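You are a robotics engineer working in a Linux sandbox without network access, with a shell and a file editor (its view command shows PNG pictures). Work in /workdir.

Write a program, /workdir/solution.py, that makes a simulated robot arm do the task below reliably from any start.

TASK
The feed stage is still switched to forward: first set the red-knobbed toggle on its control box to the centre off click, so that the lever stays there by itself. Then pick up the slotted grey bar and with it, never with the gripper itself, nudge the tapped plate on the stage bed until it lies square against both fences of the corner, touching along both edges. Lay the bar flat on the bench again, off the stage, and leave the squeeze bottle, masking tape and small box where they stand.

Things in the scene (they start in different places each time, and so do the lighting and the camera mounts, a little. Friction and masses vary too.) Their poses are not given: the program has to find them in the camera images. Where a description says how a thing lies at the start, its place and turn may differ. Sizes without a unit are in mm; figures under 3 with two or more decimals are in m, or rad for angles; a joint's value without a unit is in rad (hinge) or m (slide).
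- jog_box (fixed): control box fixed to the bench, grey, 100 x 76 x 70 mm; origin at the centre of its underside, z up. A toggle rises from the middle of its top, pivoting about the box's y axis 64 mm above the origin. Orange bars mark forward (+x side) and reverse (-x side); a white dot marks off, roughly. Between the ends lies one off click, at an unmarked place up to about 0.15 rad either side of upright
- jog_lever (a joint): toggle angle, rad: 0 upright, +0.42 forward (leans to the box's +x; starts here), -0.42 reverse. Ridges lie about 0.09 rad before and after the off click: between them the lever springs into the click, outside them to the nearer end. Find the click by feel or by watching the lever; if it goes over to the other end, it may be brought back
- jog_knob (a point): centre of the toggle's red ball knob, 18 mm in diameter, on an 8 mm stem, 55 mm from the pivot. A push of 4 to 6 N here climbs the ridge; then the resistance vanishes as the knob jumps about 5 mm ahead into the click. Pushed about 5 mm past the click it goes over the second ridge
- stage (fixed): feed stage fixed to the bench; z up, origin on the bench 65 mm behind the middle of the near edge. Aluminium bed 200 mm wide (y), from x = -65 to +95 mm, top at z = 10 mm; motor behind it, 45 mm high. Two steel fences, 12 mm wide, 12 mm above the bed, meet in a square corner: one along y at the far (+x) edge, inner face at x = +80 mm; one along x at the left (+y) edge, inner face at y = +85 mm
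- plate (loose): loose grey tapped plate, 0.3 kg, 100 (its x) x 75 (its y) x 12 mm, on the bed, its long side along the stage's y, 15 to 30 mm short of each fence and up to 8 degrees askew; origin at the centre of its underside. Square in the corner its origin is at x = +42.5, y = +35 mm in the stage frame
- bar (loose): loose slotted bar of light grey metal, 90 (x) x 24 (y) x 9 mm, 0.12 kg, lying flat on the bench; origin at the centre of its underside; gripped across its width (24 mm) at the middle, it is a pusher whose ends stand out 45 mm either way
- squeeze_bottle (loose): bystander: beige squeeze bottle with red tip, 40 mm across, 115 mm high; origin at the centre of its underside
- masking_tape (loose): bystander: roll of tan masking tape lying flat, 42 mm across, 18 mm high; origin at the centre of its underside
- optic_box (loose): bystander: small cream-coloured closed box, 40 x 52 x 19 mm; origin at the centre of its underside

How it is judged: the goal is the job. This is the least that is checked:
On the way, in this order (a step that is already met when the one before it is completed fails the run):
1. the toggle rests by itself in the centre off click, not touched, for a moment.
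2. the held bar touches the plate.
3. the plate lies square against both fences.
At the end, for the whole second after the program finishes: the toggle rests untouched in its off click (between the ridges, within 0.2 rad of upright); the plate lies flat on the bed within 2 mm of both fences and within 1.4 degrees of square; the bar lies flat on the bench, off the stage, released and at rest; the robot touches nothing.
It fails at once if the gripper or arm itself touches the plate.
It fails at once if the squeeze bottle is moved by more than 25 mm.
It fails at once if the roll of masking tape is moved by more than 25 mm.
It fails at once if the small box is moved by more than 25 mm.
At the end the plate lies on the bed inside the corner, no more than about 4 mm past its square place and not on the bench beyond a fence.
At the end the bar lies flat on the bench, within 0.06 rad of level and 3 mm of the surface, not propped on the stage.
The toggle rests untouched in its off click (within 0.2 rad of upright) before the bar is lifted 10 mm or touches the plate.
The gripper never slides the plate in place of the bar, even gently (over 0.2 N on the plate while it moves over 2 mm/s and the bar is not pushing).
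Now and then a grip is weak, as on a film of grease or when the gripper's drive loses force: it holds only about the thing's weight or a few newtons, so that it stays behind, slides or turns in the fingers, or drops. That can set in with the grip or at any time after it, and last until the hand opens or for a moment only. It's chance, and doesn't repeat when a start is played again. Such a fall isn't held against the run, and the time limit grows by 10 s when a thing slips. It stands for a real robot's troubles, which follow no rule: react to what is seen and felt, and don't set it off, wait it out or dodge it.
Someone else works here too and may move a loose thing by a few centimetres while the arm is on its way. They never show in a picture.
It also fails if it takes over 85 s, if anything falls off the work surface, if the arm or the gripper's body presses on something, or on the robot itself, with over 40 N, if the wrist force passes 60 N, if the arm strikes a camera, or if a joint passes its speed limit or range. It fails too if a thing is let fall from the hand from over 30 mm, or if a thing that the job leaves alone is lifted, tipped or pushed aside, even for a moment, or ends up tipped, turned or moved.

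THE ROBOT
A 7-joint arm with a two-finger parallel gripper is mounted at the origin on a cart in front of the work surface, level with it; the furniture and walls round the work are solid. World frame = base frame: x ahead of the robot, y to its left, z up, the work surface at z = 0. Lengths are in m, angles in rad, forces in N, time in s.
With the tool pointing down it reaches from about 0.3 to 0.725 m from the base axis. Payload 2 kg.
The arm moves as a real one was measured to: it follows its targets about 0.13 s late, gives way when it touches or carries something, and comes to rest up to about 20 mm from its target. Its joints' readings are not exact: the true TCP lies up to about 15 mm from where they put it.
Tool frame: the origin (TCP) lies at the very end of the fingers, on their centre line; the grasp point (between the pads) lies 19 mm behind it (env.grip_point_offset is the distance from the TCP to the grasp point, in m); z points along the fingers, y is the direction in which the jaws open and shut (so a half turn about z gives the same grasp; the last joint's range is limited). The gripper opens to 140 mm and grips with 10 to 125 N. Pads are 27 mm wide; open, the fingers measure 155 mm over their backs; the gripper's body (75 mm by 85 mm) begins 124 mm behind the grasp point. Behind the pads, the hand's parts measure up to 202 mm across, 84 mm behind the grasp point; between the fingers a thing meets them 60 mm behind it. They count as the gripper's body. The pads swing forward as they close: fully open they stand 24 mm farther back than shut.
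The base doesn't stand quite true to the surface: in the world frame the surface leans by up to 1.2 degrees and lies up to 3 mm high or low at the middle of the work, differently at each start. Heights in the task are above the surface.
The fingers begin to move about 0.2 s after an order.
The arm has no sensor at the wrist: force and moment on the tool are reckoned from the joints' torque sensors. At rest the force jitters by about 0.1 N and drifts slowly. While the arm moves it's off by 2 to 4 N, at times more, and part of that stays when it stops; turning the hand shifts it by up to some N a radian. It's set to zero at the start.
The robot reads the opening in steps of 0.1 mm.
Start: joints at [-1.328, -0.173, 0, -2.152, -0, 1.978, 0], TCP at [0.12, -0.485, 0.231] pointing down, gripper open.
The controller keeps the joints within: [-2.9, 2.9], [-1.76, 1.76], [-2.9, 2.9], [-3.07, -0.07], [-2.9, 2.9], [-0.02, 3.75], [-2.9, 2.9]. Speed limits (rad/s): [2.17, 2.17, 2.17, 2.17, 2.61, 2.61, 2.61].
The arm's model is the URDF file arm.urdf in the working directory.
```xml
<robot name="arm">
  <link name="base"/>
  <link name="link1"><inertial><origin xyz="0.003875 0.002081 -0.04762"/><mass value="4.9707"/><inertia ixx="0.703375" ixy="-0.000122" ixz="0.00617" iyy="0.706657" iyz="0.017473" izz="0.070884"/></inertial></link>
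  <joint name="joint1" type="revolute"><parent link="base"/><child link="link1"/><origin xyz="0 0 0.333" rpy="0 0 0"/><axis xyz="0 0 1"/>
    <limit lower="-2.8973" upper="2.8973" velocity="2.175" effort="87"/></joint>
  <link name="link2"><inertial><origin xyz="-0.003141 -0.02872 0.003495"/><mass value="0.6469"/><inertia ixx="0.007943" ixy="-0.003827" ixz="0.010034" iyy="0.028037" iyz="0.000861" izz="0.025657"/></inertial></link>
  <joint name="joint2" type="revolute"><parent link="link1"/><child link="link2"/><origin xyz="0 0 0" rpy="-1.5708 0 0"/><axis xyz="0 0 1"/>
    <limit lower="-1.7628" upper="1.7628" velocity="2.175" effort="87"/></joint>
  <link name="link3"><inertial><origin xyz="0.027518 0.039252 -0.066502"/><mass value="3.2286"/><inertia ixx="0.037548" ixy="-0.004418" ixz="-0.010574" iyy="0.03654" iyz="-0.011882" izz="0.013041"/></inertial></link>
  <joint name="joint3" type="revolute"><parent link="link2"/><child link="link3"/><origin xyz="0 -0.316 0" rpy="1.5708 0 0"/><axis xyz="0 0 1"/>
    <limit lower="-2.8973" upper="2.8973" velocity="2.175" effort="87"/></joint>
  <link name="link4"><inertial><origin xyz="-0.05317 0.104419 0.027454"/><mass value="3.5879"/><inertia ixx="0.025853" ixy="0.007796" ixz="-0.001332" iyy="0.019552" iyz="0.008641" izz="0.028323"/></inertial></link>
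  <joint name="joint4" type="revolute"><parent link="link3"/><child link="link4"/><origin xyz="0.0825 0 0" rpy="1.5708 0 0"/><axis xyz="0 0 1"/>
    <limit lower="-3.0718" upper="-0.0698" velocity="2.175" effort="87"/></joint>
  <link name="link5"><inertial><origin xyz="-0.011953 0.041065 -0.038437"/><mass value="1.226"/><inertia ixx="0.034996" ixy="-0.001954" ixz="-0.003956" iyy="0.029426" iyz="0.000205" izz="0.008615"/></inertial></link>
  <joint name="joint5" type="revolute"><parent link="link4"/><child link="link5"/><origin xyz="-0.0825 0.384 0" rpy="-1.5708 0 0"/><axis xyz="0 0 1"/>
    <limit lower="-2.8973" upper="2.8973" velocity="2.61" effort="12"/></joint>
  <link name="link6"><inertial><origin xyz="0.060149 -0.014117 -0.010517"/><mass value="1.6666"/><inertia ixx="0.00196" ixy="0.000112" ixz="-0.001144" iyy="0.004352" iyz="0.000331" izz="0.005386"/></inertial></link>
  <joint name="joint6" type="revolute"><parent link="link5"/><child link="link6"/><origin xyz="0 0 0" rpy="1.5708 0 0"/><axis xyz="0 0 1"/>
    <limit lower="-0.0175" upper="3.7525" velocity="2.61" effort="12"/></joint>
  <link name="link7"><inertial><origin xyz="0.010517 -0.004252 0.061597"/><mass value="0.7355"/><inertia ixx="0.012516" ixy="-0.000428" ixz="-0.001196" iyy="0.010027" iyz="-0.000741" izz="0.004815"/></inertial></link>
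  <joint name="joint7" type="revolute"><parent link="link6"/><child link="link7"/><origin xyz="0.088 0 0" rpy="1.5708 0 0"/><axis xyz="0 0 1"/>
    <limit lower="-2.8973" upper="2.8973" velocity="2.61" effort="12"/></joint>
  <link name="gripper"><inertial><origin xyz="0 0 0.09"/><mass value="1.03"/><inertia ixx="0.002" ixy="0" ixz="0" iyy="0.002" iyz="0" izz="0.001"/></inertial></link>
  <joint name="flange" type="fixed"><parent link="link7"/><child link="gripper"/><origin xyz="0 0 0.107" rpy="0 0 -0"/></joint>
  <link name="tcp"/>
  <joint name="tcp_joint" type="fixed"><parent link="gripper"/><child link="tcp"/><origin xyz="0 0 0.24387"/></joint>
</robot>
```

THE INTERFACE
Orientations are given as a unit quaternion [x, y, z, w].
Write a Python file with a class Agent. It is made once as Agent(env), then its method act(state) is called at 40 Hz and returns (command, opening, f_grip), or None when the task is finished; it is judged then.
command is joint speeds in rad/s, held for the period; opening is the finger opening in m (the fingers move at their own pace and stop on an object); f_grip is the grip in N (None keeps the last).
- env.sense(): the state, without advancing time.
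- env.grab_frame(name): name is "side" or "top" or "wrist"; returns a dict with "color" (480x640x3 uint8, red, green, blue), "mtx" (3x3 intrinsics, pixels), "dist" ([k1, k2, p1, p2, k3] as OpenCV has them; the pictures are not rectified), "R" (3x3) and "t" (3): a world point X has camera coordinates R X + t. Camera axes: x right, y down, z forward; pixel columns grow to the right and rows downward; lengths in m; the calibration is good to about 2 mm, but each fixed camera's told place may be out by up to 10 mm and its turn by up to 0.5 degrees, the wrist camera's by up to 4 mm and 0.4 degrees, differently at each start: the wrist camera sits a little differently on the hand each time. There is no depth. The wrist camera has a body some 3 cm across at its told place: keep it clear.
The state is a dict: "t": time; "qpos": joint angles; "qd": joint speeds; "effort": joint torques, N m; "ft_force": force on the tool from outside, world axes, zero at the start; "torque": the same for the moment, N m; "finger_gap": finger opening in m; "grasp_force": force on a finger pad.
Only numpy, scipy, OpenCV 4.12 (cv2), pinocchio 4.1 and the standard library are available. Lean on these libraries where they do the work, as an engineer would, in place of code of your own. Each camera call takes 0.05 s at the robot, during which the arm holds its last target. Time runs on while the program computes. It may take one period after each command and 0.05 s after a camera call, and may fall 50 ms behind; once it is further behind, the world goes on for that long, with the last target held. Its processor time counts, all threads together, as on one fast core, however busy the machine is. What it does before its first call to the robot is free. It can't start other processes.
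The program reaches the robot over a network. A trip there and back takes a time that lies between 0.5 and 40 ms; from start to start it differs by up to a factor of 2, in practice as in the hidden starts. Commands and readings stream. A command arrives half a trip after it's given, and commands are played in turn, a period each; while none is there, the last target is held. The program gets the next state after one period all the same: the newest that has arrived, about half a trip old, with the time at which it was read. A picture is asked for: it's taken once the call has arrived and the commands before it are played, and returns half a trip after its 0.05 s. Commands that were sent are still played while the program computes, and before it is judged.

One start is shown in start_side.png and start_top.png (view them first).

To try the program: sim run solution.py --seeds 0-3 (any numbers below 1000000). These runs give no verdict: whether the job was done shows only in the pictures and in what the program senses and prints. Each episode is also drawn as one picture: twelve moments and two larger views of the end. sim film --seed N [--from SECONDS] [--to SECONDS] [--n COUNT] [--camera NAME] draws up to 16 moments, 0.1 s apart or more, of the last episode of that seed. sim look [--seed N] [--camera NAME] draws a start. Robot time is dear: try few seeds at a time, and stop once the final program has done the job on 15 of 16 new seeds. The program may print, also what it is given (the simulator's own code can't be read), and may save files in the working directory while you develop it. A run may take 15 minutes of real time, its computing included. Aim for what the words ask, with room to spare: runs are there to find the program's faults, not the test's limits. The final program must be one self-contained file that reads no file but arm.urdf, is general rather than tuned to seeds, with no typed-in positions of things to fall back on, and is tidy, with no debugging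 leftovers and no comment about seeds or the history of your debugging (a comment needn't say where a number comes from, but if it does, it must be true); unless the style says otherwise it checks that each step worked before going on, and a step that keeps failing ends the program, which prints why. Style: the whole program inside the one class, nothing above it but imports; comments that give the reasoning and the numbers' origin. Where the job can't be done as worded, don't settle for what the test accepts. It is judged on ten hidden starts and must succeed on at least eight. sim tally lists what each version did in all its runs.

View /workdir/start_side.png

View /workdir/start_top.png

```bash
cd /workdir; ls -la; sim --help; nproc; python -c "import cv2, pinocchio, scipy; print(cv2.__version__, scipy.__version__)"; python -c "import matplotlib"; python --version
```

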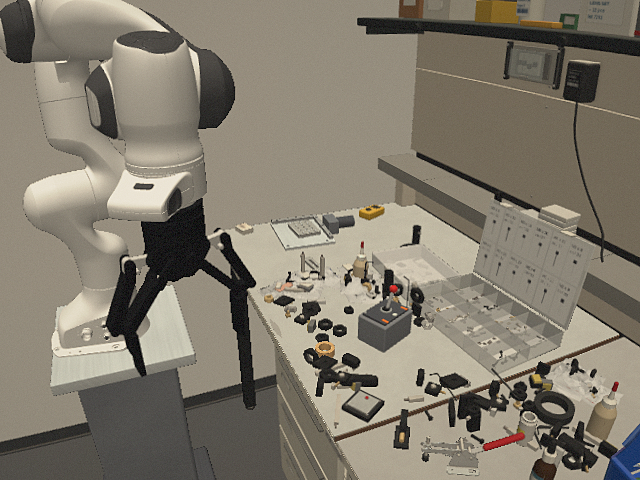

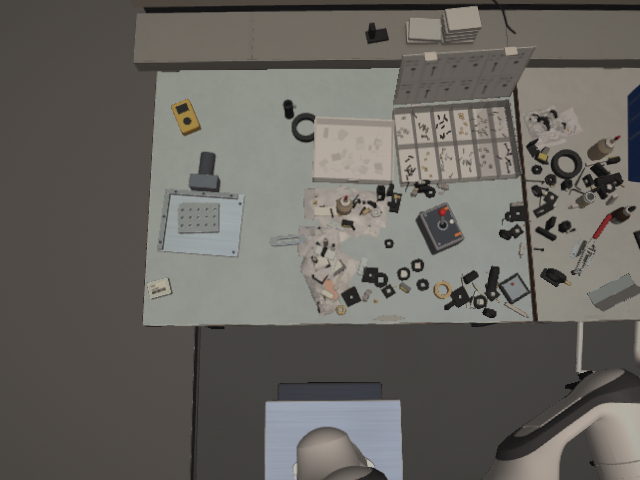

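```text
total 864
drwxr-xr-x  3 agent agent   4096 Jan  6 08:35 .
drwxr-xr-x 23 root  root    4096 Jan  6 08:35 ..
-rw-r--r--  1 agent agent   3564 Jan  1  1970 arm.urdf
drwxr-xr-x  2 agent agent   4096 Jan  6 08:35 pics
-rw-r--r--  1 agent agent 557688 Jan  1  1970 start_side.png
-rw-r--r--  1 agent agent 304706 Jan  1  1970 start_top.png
usage: sim [-h] {run,look,film,tally} ...

positional arguments:
  {run,look,film,tally}

options:
  -h, --help            show this help message and exit
4
4.12.0 1.16.1
Python 3.13.15
Traceback (most recent call last):
  File "<string>", line 1, in <module>
    import matplotlib
ModuleNotFoundError: No module named 'matplotlib'
```

```bash
cd /workdir; sim run --help; sim look --help; sim film --help; sim tally; ls pics; cat arm.urdf | tail -12
```

```bash
cd /workdir; for s in 1 2 3 4 5 6; do sim look --seed $s --camera top; done; sim look --seed 1 --camera wrist; ls pics
```

```text
usage: sim run [-h] [--seeds SEEDS] [--film] program

positional arguments:
  program

options:
  -h, --help     show this help message and exit
  --seeds SEEDS
  --film
usage: sim look [-h] [--seed SEED] [--camera CAMERA]

options:
  -h, --help       show this help message and exit
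  --seed SEED
  --camera CAMERA
usage: sim film [-h] [--seed SEED] [--from START] [--to STOP] [--n N]
                [--camera CAMERA]

options:
  -h, --help       show this help message and exit
  --seed SEED
  --from START
  --to STOP
  --n N
  --camera CAMERA
no runs yet
    <limit lower="-2.8973" upper="2.8973" velocity="2.61" effort="12"/></joint>
  <link name="link6"><inertial><origin xyz="0.060149 -0.014117 -0.010517"/><mass value="1.6666"/><inertia ixx="0.00196" ixy="0.000112" ixz="-0.001144" iyy="0.004352" iyz="0.000331" izz="0.005386"/></inertial></link>
  <joint name="joint6" type="revolute"><parent link="link5"/><child link="link6"/><origin xyz="0 0 0" rpy="1.5708 0 0"/><axis xyz="0 0 1"/>
    <limit lower="-0.0175" upper="3.7525" velocity="2.61" effort="12"/></joint>
  <link name="link7"><inertial><origin xyz="0.010517 -0.004252 0.061597"/><mass value="0.7355"/><inertia ixx="0.012516" ixy="-0.000428" ixz="-0.001196" iyy="0.010027" iyz="-0.000741" izz="0.004815"/></inertial></link>
  <joint name="joint7" type="revolute"><parent link="link6"/><child link="link7"/><origin xyz="0.088 0 0" rpy="1.5708 0 0"/><axis xyz="0 0 1"/>
    <limit lower="-2.8973" upper="2.8973" velocity="2.61" effort="12"/></joint>
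  <link name="gripper"><inertial><origin xyz="0 0 0.09"/><mass value="1.03"/><inertia ixx="0.002" ixy="0" ixz="0" iyy="0.002" iyz="0" izz="0.001"/></inertial></link>
  <joint name="flange" type="fixed"><parent link="link7"/><child link="gripper"/><origin xyz="0 0 0.107" rpy="0 0 -0"/></joint>
  <link name="tcp"/>
  <joint name="tcp_joint" type="fixed"><parent link="gripper"/><child link="tcp"/><origin xyz="0 0 0.24387"/></joint>
</robot>
```

```text
picture: /workdir/pics/look_1.png
picture: /workdir/pics/look_2.png
picture: /workdir/pics/look_3.png
picture: /workdir/pics/look_4.png
picture: /workdir/pics/look_5.png
picture: /workdir/pics/look_6.png
picture: /workdir/pics/look_7.png
look_1.png
look_2.png
look_3.png
look_4.png
look_5.png
look_6.png
look_7.png
```

```bash
cd /workdir; python -c "
import cv2,numpy as np
im=[cv2.imread(f'pics/look_{i}.png') for i in range(1,8)]
print([i.shape for i in im])
cv2.imwrite('pics/m.png',np.vstack([np.hstack(im[0:2]),np.hstack(im[2:4]),np.hstack(im[4:6])]))"
```

View /workdir/pics/m.png

View /workdir/pics/look_7.png

```text
[(480, 640, 3), (480, 640, 3), (480, 640, 3), (480, 640, 3), (480, 640, 3), (480, 640, 3), (480, 640, 3)]
```

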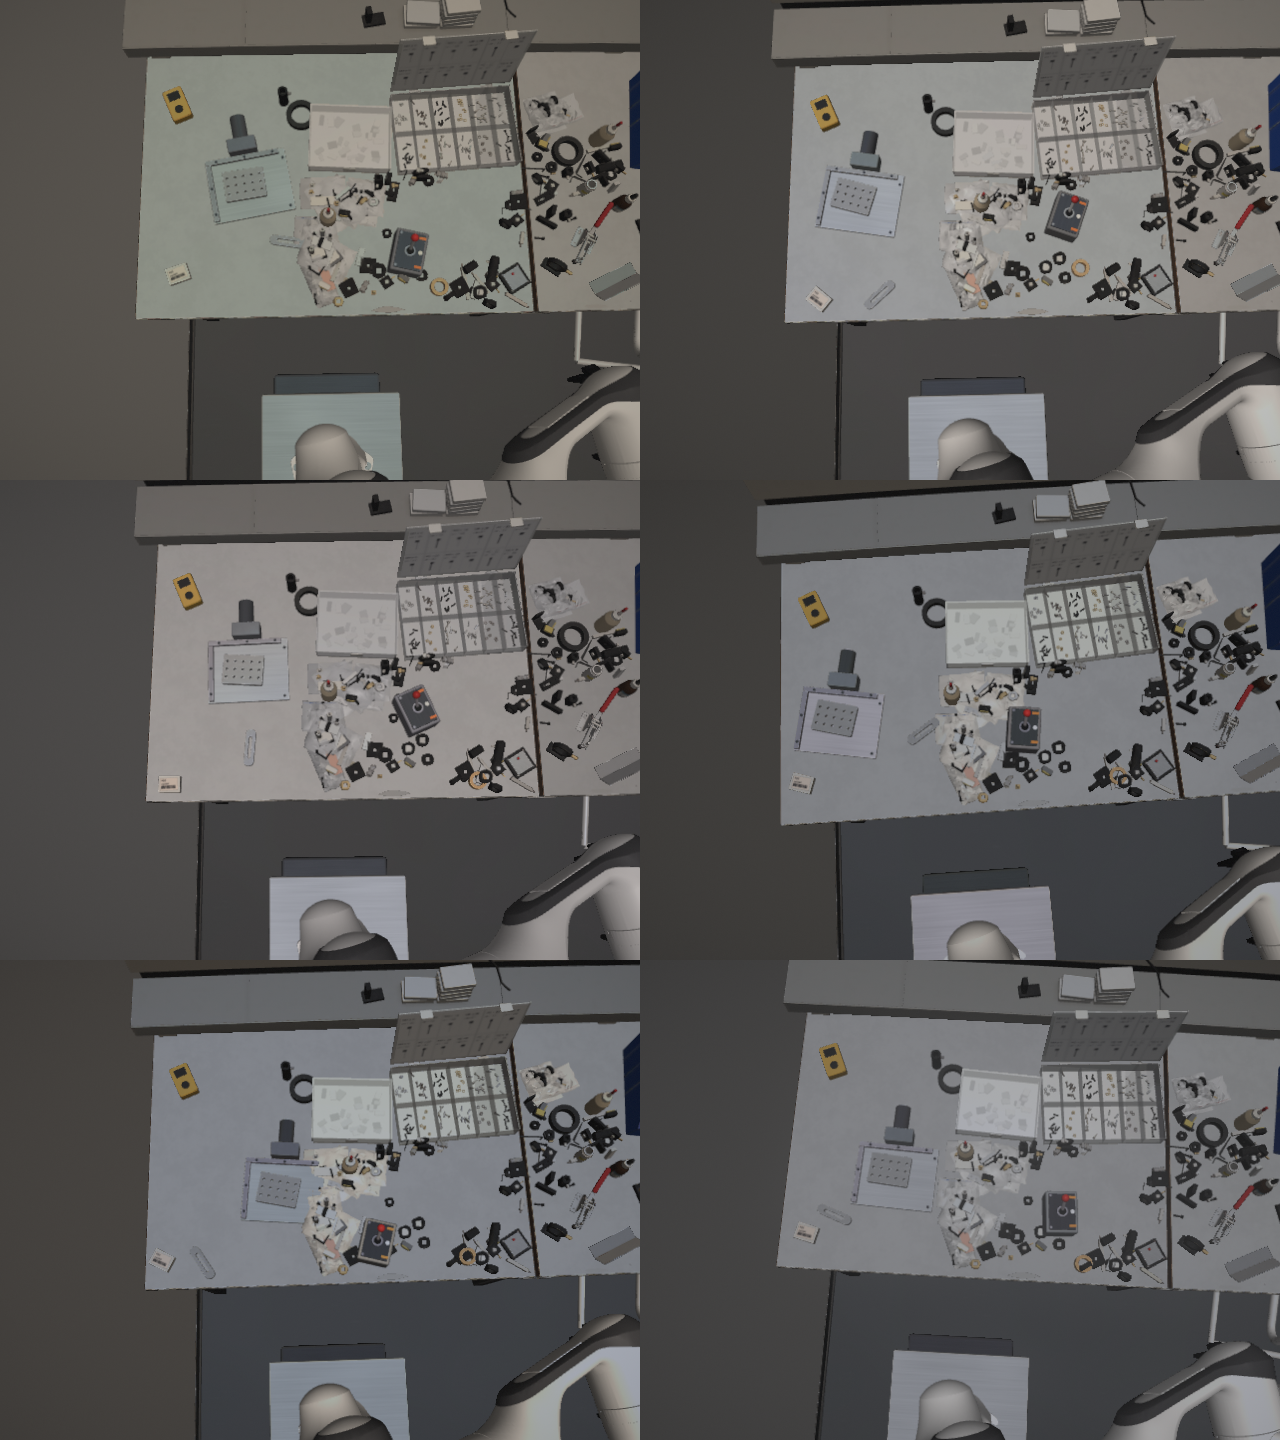

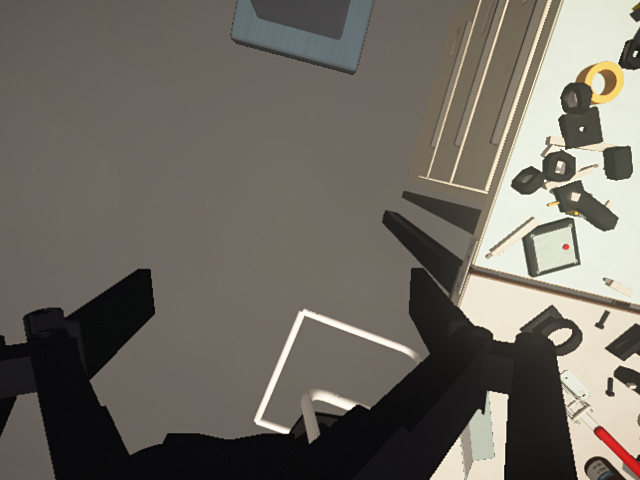

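```bash
mkdir -p /workdir/dev/data; cd /workdir; cat > dev/probe1.py <<'E'
import numpy as np, pinocchio as pin, pickle, time, os
class Agent:
    DT=0.025
    def __init__(s,env):
        s.env=env
        s.m=pin.buildModelFromUrdf('arm.urdf'); s.d=s.m.createData(); s.f=s.m.getFrameId('tcp')
        s.g=s.run(); s.open=0.14; s.fg=None; s.log=[]; s.frames=[]
        print([a for a in dir(env) if not a.startswith('_')], env.grip_point_offset)
    def fk(s,q):
        pin.framesForwardKinematics(s.m,s.d,q); M=s.d.oMf[s.f]; return M.translation.copy(),M.rotation.copy()
    def ik(s,p,R,q):
        q=q.copy()
        for i in range(30):
            p0,R0=s.fk(q); e=np.r_[p-p0,pin.log3(R@R0.T)]
            if np.linalg.norm(e)<1e-6: break
            J=pin.computeFrameJacobian(s.m,s.d,q,s.f,pin.LOCAL_WORLD_ALIGNED)
            J=np.vstack([J,[0,0,1,0,0,0,0]]); e=np.r_[e,-q[2]]
            q+=np.linalg.solve(J.T@J+1e-5*np.eye(7),J.T@e)
        return q
    def Rd(s,yaw):
        c,n=np.cos(yaw),np.sin(yaw); return np.array([[c,n,0],[n,-c,0],[0,0,-1.]])
    def act(s,st):
        s.st=st
        if not hasattr(s,'qt'): s.qt=np.array(st['qpos'])
        s.log.append(dict(st,qt=s.qt.copy()))
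        try: q=next(s.g)
        except StopIteration:
            pickle.dump((s.log,s.frames),open(f'dev/data/p1_{time.time():.0f}_{os.getpid()}.pkl','wb')); return None
        v=(q-s.qt)/s.DT; s.qt=q.copy()
        return v,s.open,s.fg
    def wait(s,T):
        for i in range(int(T/s.DT)): yield s.qt
    def move(s,p,yaw,T):
        p0,R0=s.fk(s.qt); y0=np.arctan2(R0[1,0],R0[0,0]); n=int(T/s.DT)
        for i in range(1,n+1):
            u=i/n; u=u**3*(10-15*u+6*u*u)
            yield s.ik(p0+(np.array(p)-p0)*u,s.Rd(y0+(yaw-y0)*u),s.qt)
    def snap(s,n):
        f=s.env.grab_frame(n); f['name']=n; f['q']=np.array(s.st['qpos']); f['gap']=s.st['finger_gap']; s.frames.append(f)
        p,R=s.fk(f['q']); pt,Rt=s.fk(s.qt)
        print(n,round(s.st['t'],2),'err mm',np.round((p-pt)*1e3,1),np.round(pin.log3(R@Rt.T),4),'F',np.round(s.st['ft_force'],1))
        return f
    def run(s):
        np.set_printoptions(precision=4,suppress=True,linewidth=150)
        print(s.fk(s.qt))
        for n in ['top','side','wrist']:
            f=s.snap(n); print(f['mtx'],f['dist'],f['R'],-f['R'].T@f['t'])
        p,R=s.fk(f['q']); print('cam in tool',R.T@f['R'].T,R.T@(-f['R'].T@f['t']-p))
        yield s.qt
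        yield from s.move([0.45,-0.2,0.22],0,2.5); yield from s.wait(0.6); s.snap('wrist')
        s.open=0.0
        yield from s.move([0.48,-0.2,0.14],0,1); yield from s.wait(0.8); s.snap('wrist')
        s.open=0.14
        yield from s.move([0.45,-0.1,0.22],0,1); 
        yield from s.move([0.42,0.22,0.22],0,1.5); yield from s.wait(0.6); s.snap('wrist'); s.snap('top'); s.snap('side')
        yield from s.move([0.52,0.25,0.12],0,1.2); yield from s.wait(0.6); s.snap('wrist')
        s.open=0.05
        yield from s.move([0.38,0.22,0.12],0,1.2); yield from s.wait(0.6); s.snap('wrist')
E
time sim run dev/probe1.py --seeds 1-2; ls dev/data
```

```text
seed 1: ran (13.28 s)
  peaks (forces smoothed over 0.04 s; joint_speed as a share of its limit): {'wrist_N': 1.8, 'joint_speed': 0.43}
  printed:
    ['Unreachable', 'grab_frame', 'grip_point_offset', 'sense'] 0.0188
    (array([ 0.1202, -0.4852,  0.2307]), array([[ 0.2404, -0.9707, -0.0002],
           [-0.9707, -0.2404,  0.0009],
           [-0.0009, -0.    , -1.    ]]))
    top 0.0 err mm [0. 0. 0.] [ 0.  0. -0.] F [0. 0. 0.]
    [[578.6259   0.     321.8792]
     [  0.     578.6259 237.853 ]
     [  0.       0.       1.    ]] [-0.0382  0.      0.      0.      0.    ] [[-0.0188 -0.9998  0.002 ]
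     [-0.9848  0.0182 -0.1727]
     [ 0.1726 -0.0052 -0.985 ]] [0.2666 0.0325 1.376 ]
    side 0.0 err mm [0. 0. 0.] [ 0.  0. -0.] F [0. 0. 0.]
    [[505.0157   0.     319.4737]
     [  0.     505.0157 248.013 ]
     [  0.       0.       1.    ]] [-0.1204  0.      0.      0.      0.    ] [[ 0.9176 -0.3966 -0.0258]
     [-0.2086 -0.4256 -0.8805]
     [ 0.3382  0.8134 -0.4733]] [ 0.0689 -1.0657  0.6952]
    wrist 0.0 err mm [0. 0. 0.] [ 0.  0. -0.] F [0. 0. 0.]
    [[387.8865   0.     321.3291]
     [  0.     387.8865 235.224 ]
     [  0.       0.       1.    ]] [-0.0079  0.      0.      0.      0.    ] [[ 0.9705  0.241   0.0011]
     [ 0.2345 -0.9452  0.2271]
     [ 0.0557 -0.2201 -0.9739]] [ 0.1209 -0.4072  0.4539]
    cam in tool [[-0.0006  0.9737  0.228 ]
     [-1.     -0.0004 -0.0012]
     [-0.0011 -0.228   0.9737]] [-0.0757 -0.0194 -0.2232]
    wrist 3.25 err mm [-5.3  2.5 -3.1] [-0.      0.0055 -0.0125] F [ 0.3  5.6 -0.9]
    wrist 5.1 err mm [-3.3 -0.1 -4.4] [0.0048 0.0119 0.0077] F [ 0.   5.2 -0.7]
    wrist 8.22 err mm [-4.3 -4.1 -3.3] [-0.0031  0.0014  0.0159] F [2.3 4.4 1. ]
    top 8.22 err mm [-4.3 -4.1 -3.3] [-0.0031  0.0014  0.0159] F [2.3 4.4 1. ]
    side 8.22 err mm [-4.3 -4.1 -3.3] [-0.0031  0.0014  0.0159] F [2.3 4.4 1. ]
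    wrist 10.13 err mm [-4.2 -0.2 -4.4] [-0.0028  0.0057 -0.0113] F [0.2 4.7 0.2]
    wrist 11.93 err mm [ 1.9 -2.9 -3.2] [-0.009   0.0161  0.0151] F [ 2.7  4.3 -0.2]
seed 2: ran (13.28 s)
  peaks (forces smoothed over 0.04 s; joint_speed as a share of its limit): {'wrist_N': 1.77, 'joint_speed': 0.43}; upsets: ['bar was moved 19 mm at 9.0 s']
  printed:
    ['Unreachable', 'grab_frame', 'grip_point_offset', 'sense'] 0.0188
    (array([ 0.1202, -0.4852,  0.2307]), array([[ 0.2405, -0.9707, -0.0002],
           [-0.9707, -0.2405,  0.0009],
           [-0.0009,  0.    , -1.    ]]))
    top 0.0 err mm [0. 0. 0.] [ 0.  0. -0.] F [0. 0. 0.]
    [[578.6259   0.     321.8792]
     [  0.     578.6259 237.853 ]
     [  0.       0.       1.    ]] [-0.0382  0.      0.      0.      0.    ] [[-0.0251 -0.9994 -0.0229]
     [-0.9768  0.0294 -0.2123]
     [ 0.2128  0.0171 -0.9769]] [0.2287 0.0021 1.4035]
    side 0.0 err mm [0. 0. 0.] [ 0.  0. -0.] F [0. 0. 0.]
    [[505.0157   0.     319.4737]
     [  0.     505.0157 248.013 ]
     [  0.       0.       1.    ]] [-0.1204  0.      0.      0.      0.    ] [[ 0.9192 -0.3935 -0.0178]
     [-0.1786 -0.376  -0.9092]
     [ 0.3511  0.8389 -0.4159]] [ 0.0613 -1.0784  0.6651]
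    wrist 0.0 err mm [0. 0. 0.] [ 0.  0. -0.] F [0. 0. 0.]
    [[387.8865   0.     321.3291]
     [  0.     387.8865 235.224 ]
     [  0.       0.       1.    ]] [-0.0079  0.      0.      0.      0.    ] [[ 0.9705  0.2411  0.0011]
     [ 0.2345 -0.9452  0.2271]
     [ 0.0557 -0.2201 -0.9739]] [ 0.1209 -0.4072  0.4539]
    cam in tool [[-0.0006  0.9737  0.228 ]
     [-1.     -0.0004 -0.0012]
     [-0.0011 -0.228   0.9737]] [-0.0757 -0.0194 -0.2232]
    wrist 3.25 err mm [-5.3  2.4 -3.1] [-0.      0.0055 -0.0125] F [ 0.1  0.6 -0.3]
    wrist 5.1 err mm [-3.3 -0.1 -4.4] [0.0048 0.0119 0.0076] F [2.  1.5 1.6]
    wrist 8.23 err mm [-4.3 -4.1 -3.3] [-0.0031  0.0014  0.0159] F [-0.7  0.5 -0.5]
    top 8.23 err mm [-4.3 -4.1 -3.3] [-0.0031  0.0014  0.0159] F [-0.7  0.5 -0.5]
    side 8.23 err mm [-4.3 -4.1 -3.3] [-0.0031  0.0014  0.0159] F [-0.7  0.5 -0.5]
    wrist 10.13 err mm [-4.2 -0.2 -4.4] [-0.0028  0.0057 -0.0114] F [-1.1  0.6 -0.4]
    wrist 11.93 err mm [ 1.9 -3.  -3.2] [-0.009   0.0161  0.0151] F [-0.2  0.3  0.1]
seed 1 drawn, picture: /workdir/pics/film_2_1.png
seed 2 drawn, picture: /workdir/pics/film_2_2.png
2 run
p1_1799224816_1017.pkl
p1_1799224818_1016.pkl

real	0m20.115s
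user	0m0.029s
sys	0m0.008s
```

```bash
cd /workdir; cat > dev/show.py <<'E'
import sys,pickle,cv2,numpy as np
log,fr=pickle.load(open(sys.argv[1],'rb'))
ims=[f['color'][...,::-1] for f in fr]
idx=[int(a) for a in sys.argv[2:]] or range(len(ims))
ims=[ims[i] for i in idx]
while len(ims)%3: ims.append(ims[0]*0)
cv2.imwrite('pics/m.png',np.vstack([np.hstack(ims[i:i+3]) for i in range(0,len(ims),3)]))
E
python dev/show.py dev/data/p1_1799224816_1017.pkl 3 4 5 7 8 9; cp pics/m.png pics/m2.png; python dev/show.py dev/data/p1_1799224818_1016.pkl 3 4 5 7 8 9
```

View /workdir/pics/m.png

View /workdir/pics/m2.png

View /workdir/pics/film_2_1.png

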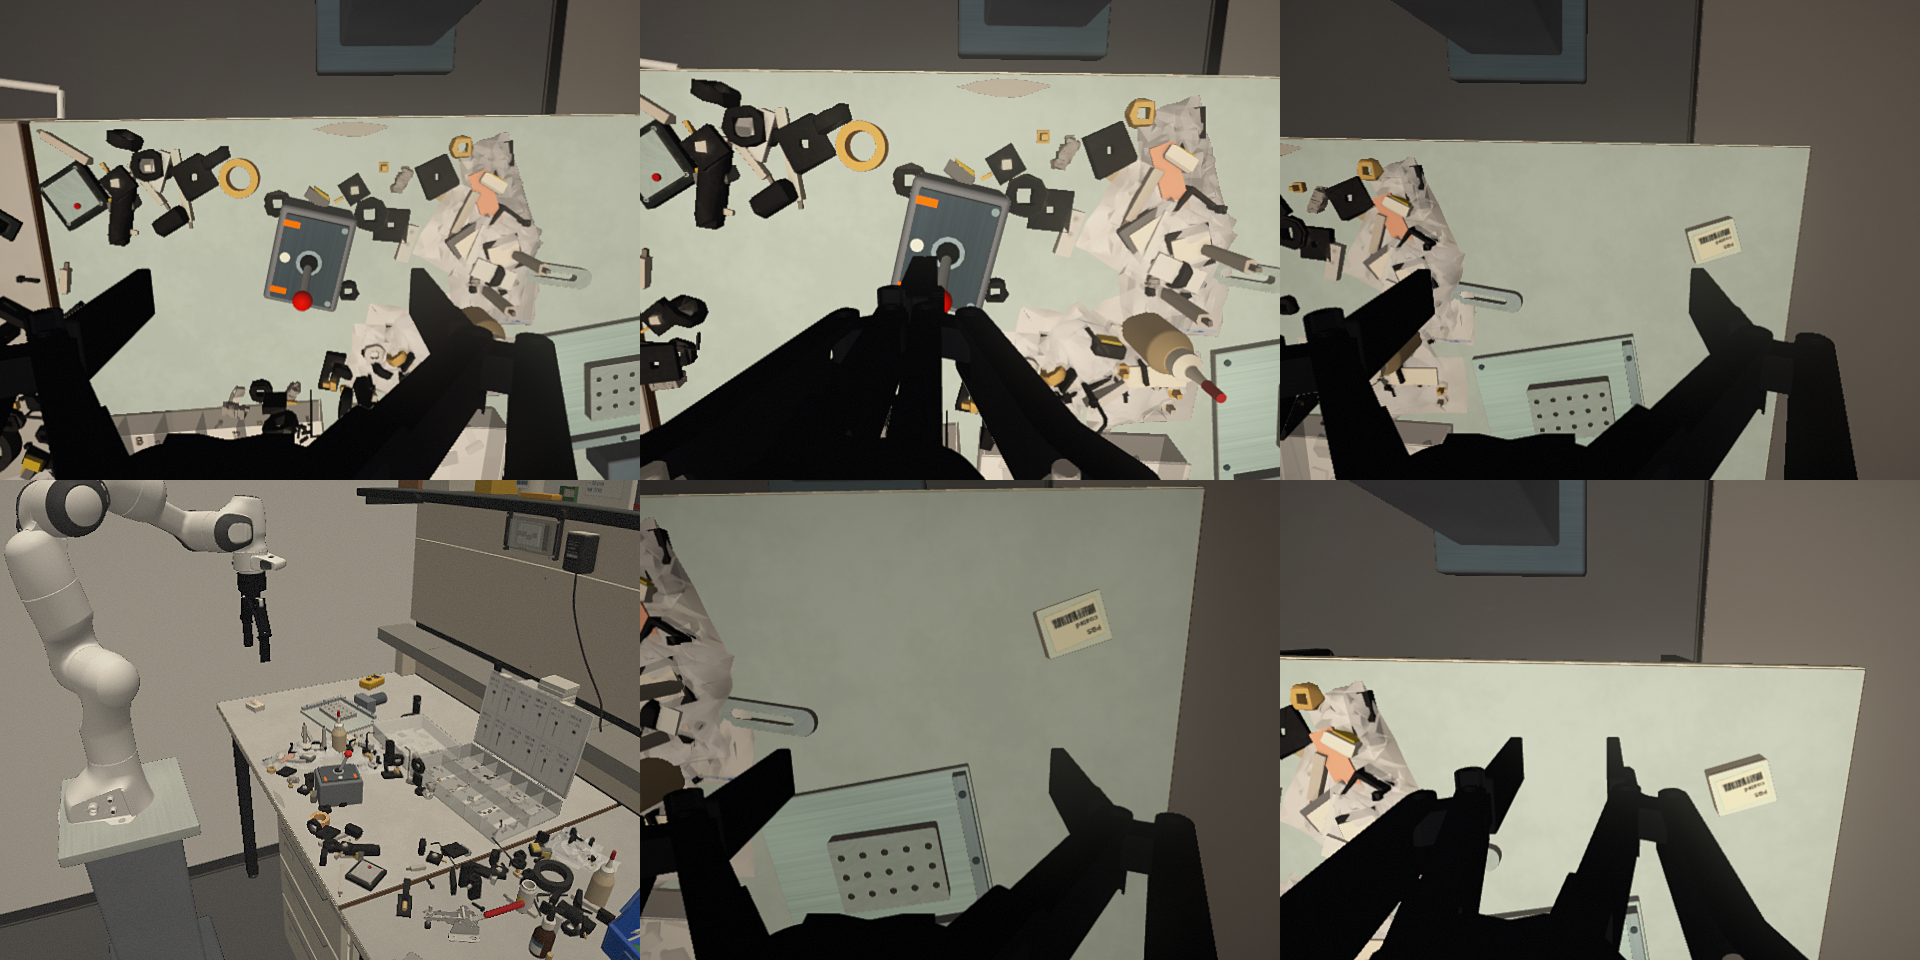

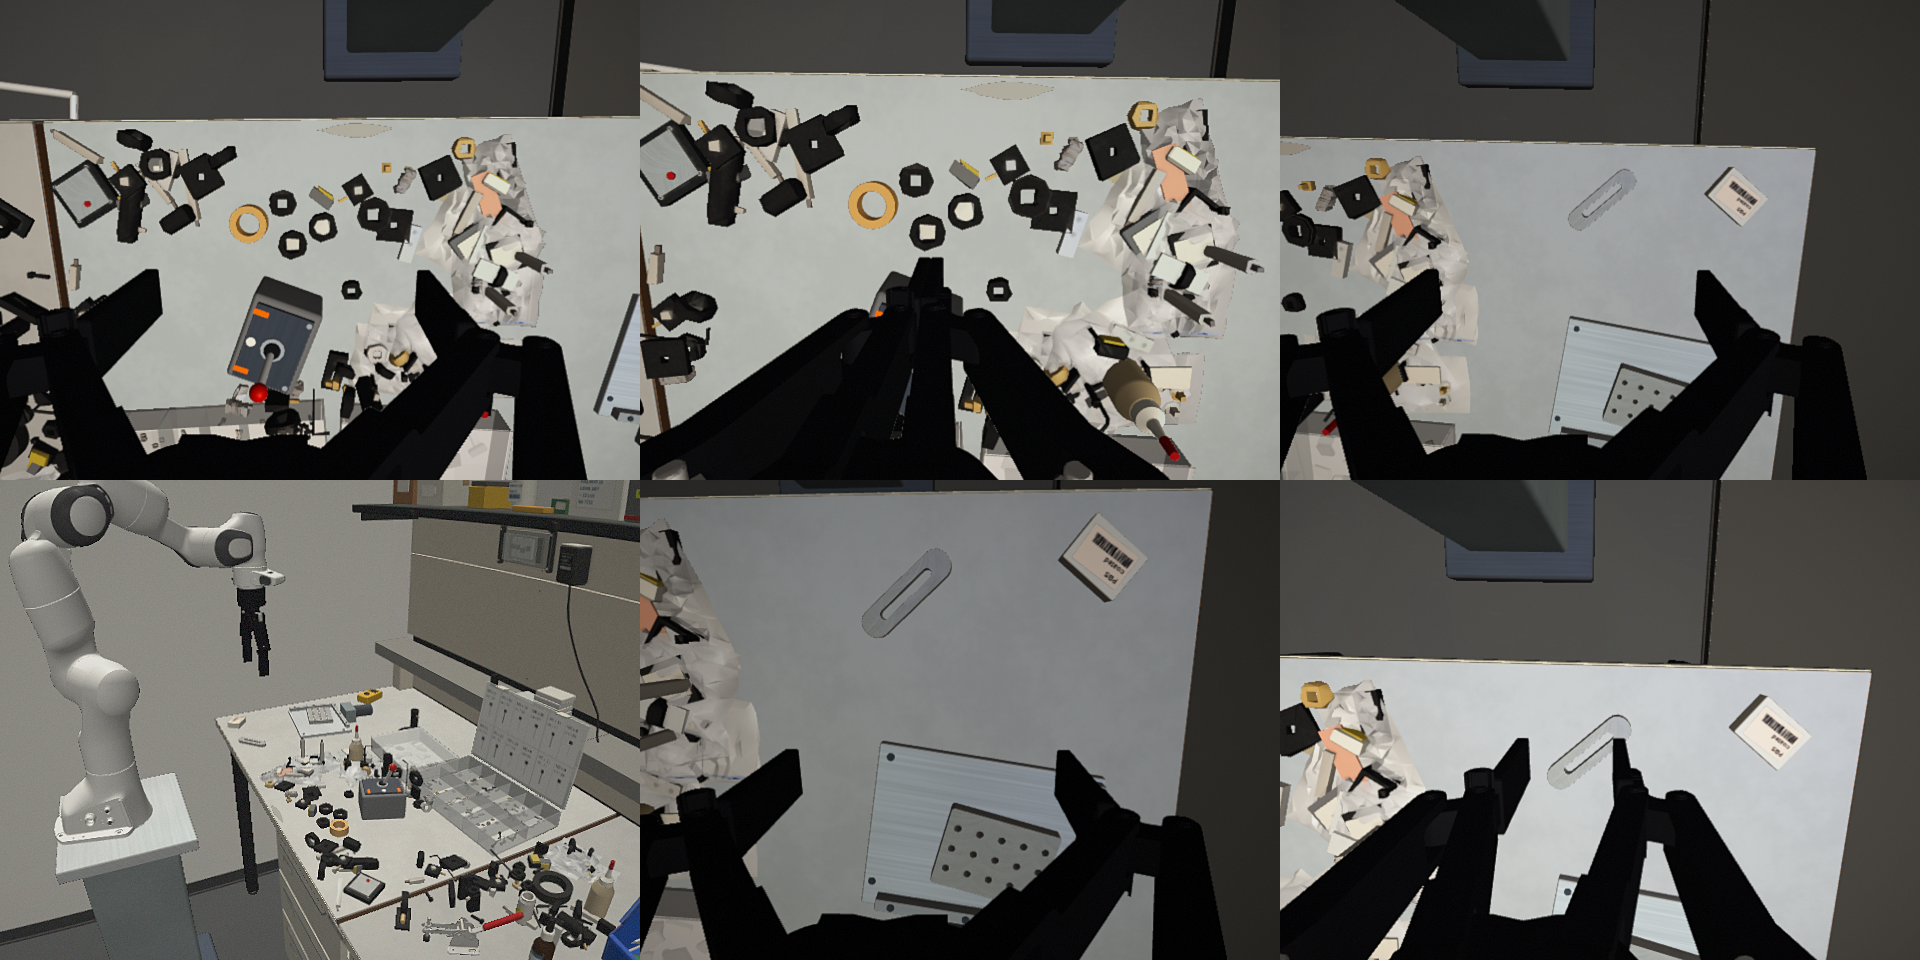

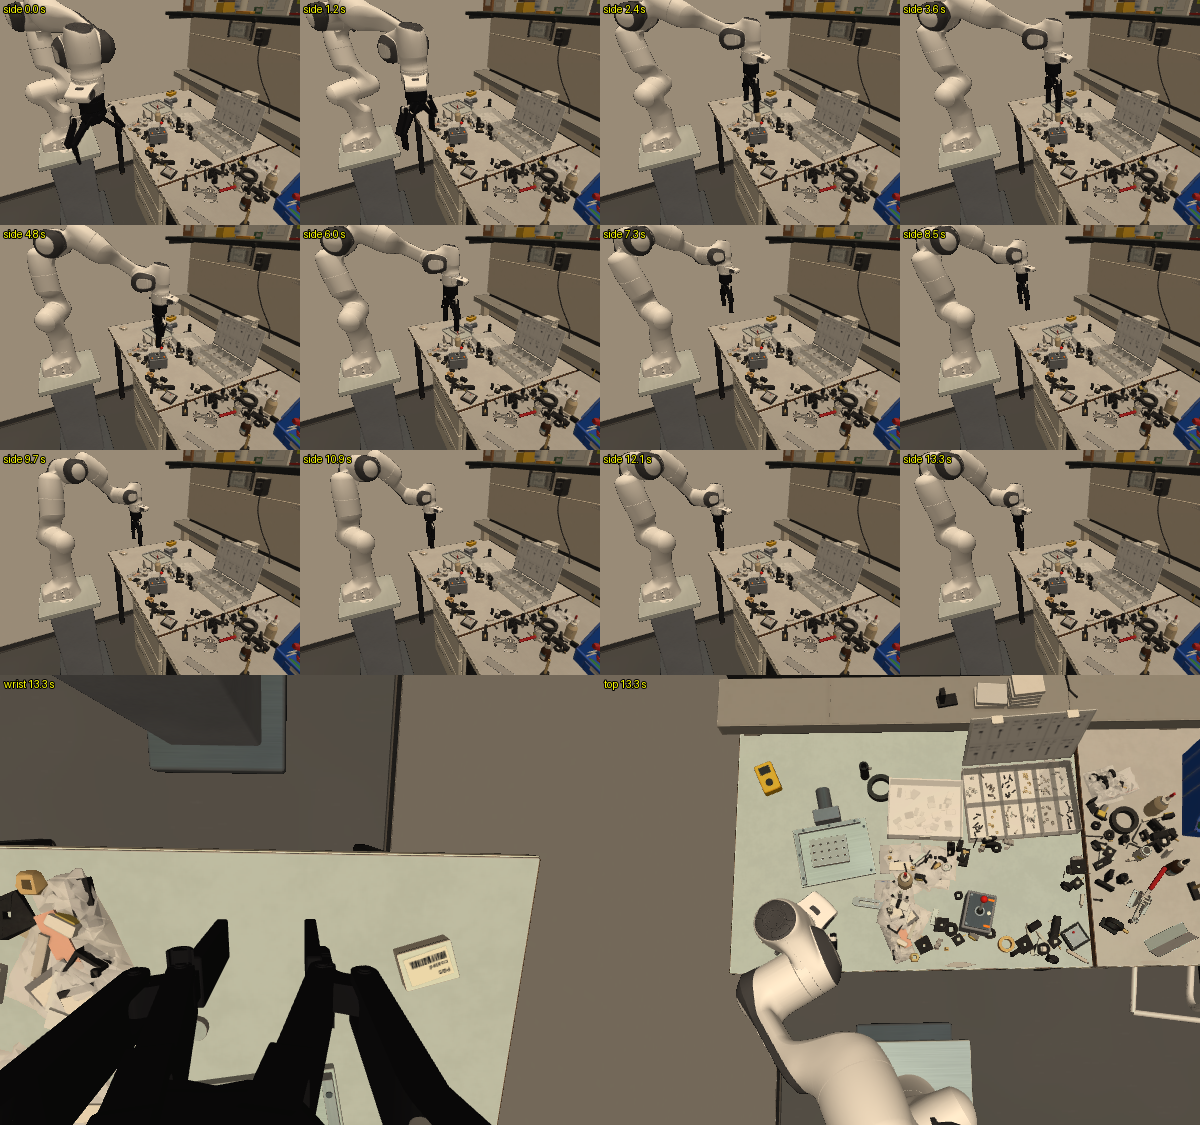

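```bash
cd /workdir; cat > dev/plot.py <<'E'
import cv2,numpy as np
COL=[(200,0,0),(0,150,0),(0,0,220),(0,150,200),(180,0,180),(150,150,0),(0,0,0)]
def plot(panels,fn='pics/p.png',W=1500,H=190):
    out=[]
    for title,t,Y in panels:
        Y=np.asarray(Y,float); Y=Y.reshape(len(t),-1); t=np.asarray(t)
        im=np.full((H,W,3),255,np.uint8); lo,hi=np.nanmin(Y),np.nanmax(Y); hi+=1e-9
        X=lambda a:(60+(a-t[0])/(t[-1]-t[0])*(W-70)); Z=lambda a:(H-15-(a-lo)/(hi-lo)*(H-30))
        for v in np.linspace(lo,hi,5):
            cv2.line(im,(60,int(Z(v))),(W,int(Z(v))),(225,)*3); cv2.putText(im,f'{v:.3g}',(0,int(Z(v))+4),0,.4,(0,0,0))
        if lo<0<hi: cv2.line(im,(60,int(Z(0))),(W,int(Z(0))),(150,)*3)
        stp=1 if t[-1]-t[0]<35 else 2
        for v in np.arange(np.ceil(t[0]),t[-1],stp):
            cv2.line(im,(int(X(v)),0),(int(X(v)),H),(225,)*3); cv2.putText(im,f'{v:.0f}',(int(X(v)),H-2),0,.4,(0,0,0))
        for k in range(Y.shape[1]):
            ok=np.isfinite(Y[:,k]); cv2.polylines(im,[np.c_[X(t[ok]),Z(Y[ok,k])].astype(np.int32)],False,COL[k%7],1,cv2.LINE_AA)
        cv2.putText(im,title,(70,12),0,.45,(0,0,0)); out.append(im)
    cv2.imwrite(fn,np.vstack(out))
E
cat > dev/a1.py <<'E'
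import pickle,numpy as np,sys,cv2,pinocchio as pin
sys.path.insert(0,'dev'); from plot import plot
np.set_printoptions(precision=4,suppress=True,linewidth=150)
log,fr=pickle.load(open('dev/data/p1_1799224816_1017.pkl','rb'))
g=lambda k:np.array([l[k] for l in log])
t,q,qt,qd,e=g('t'),g('qpos'),g('qt'),g('qd'),g('effort')
m=pin.buildModelFromUrdf('arm.urdf'); d=m.createData()
G=np.array([pin.computeGeneralizedGravity(m,d,a).copy() for a in q])
for j in range(7):
    A=np.c_[qd[:,j],np.sign(qd[:,j]),np.ones(len(t)),np.gradient(qd[:,j],t)]; ok=abs(qd[:,j])>0.02
    if ok.sum()>10: print(j,np.linalg.lstsq(A[ok],(qt-q)[ok,j],rcond=None)[0])
plot([('qd',t,qd),('err',t,qt-q),('err-.13qd',t,qt-q-.13*qd),('eff-G',t,e-G),('F',t,g('ft_force')),('gap',t,g('finger_gap'))])
print(np.diff(t)[:20],log[5])
c=[fr[8]['color'][220:480,150:420], fr[8]['color'][20:280,150:420],fr[3]['color'][200:460,150:420]]
log,fr=pickle.load(open('dev/data/p1_1799224818_1016.pkl','rb'))
c2=[fr[8]['color'][220:480,120:390], fr[8]['color'][120:380,0:270],fr[3]['color'][130:390,180:450]]
cv2.imwrite('pics/m.png',cv2.resize(np.vstack([np.hstack(c),np.hstack(c2)])[...,::-1],None,fx=2.4,fy=2.4,interpolation=cv2.INTER_CUBIC))
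E
python dev/a1.py
```

View /workdir/pics/p.png

View /workdir/pics/m.png

```text
0 [0.1249 0.008  0.0042 0.011 ]
1 [ 0.1588  0.0263 -0.0137  0.0214]
3 [ 0.1966  0.0207 -0.0012  0.0197]
5 [ 0.0924  0.0147 -0.001   0.0104]
6 [ 0.125   0.0212 -0.0006  0.009 ]
[0.175 0.025 0.025 0.025 0.025 0.025 0.025 0.025 0.025 0.025 0.025 0.025 0.025 0.025 0.025 0.025 0.025 0.025 0.025 0.025] {'t': 0.275, 'qpos': array([-1.328 , -0.1727,  0.0001, -2.1519, -0.    ,  1.9783, -0.    ]), 'qd': array([-0.0004,  0.0006,  0.0006,  0.0013,  0.0015,  0.0004, -0.0003]), 'effort': array([ -0.1684, -25.6209,  -0.3488,  23.9694,   0.6318,   2.6048,  -0.0612]), 'ft_force': array([ 0.    , -0.0676, -0.0095]), 'torque': array([ 0.0033, -0.0079,  0.0021]), 'grasp_force': 0.0, 'finger_gap': 0.13994399999999999, 'qt': array([-1.3275, -0.174 ,  0.    , -2.1536, -0.    ,  1.9796, -0.0003])}
```

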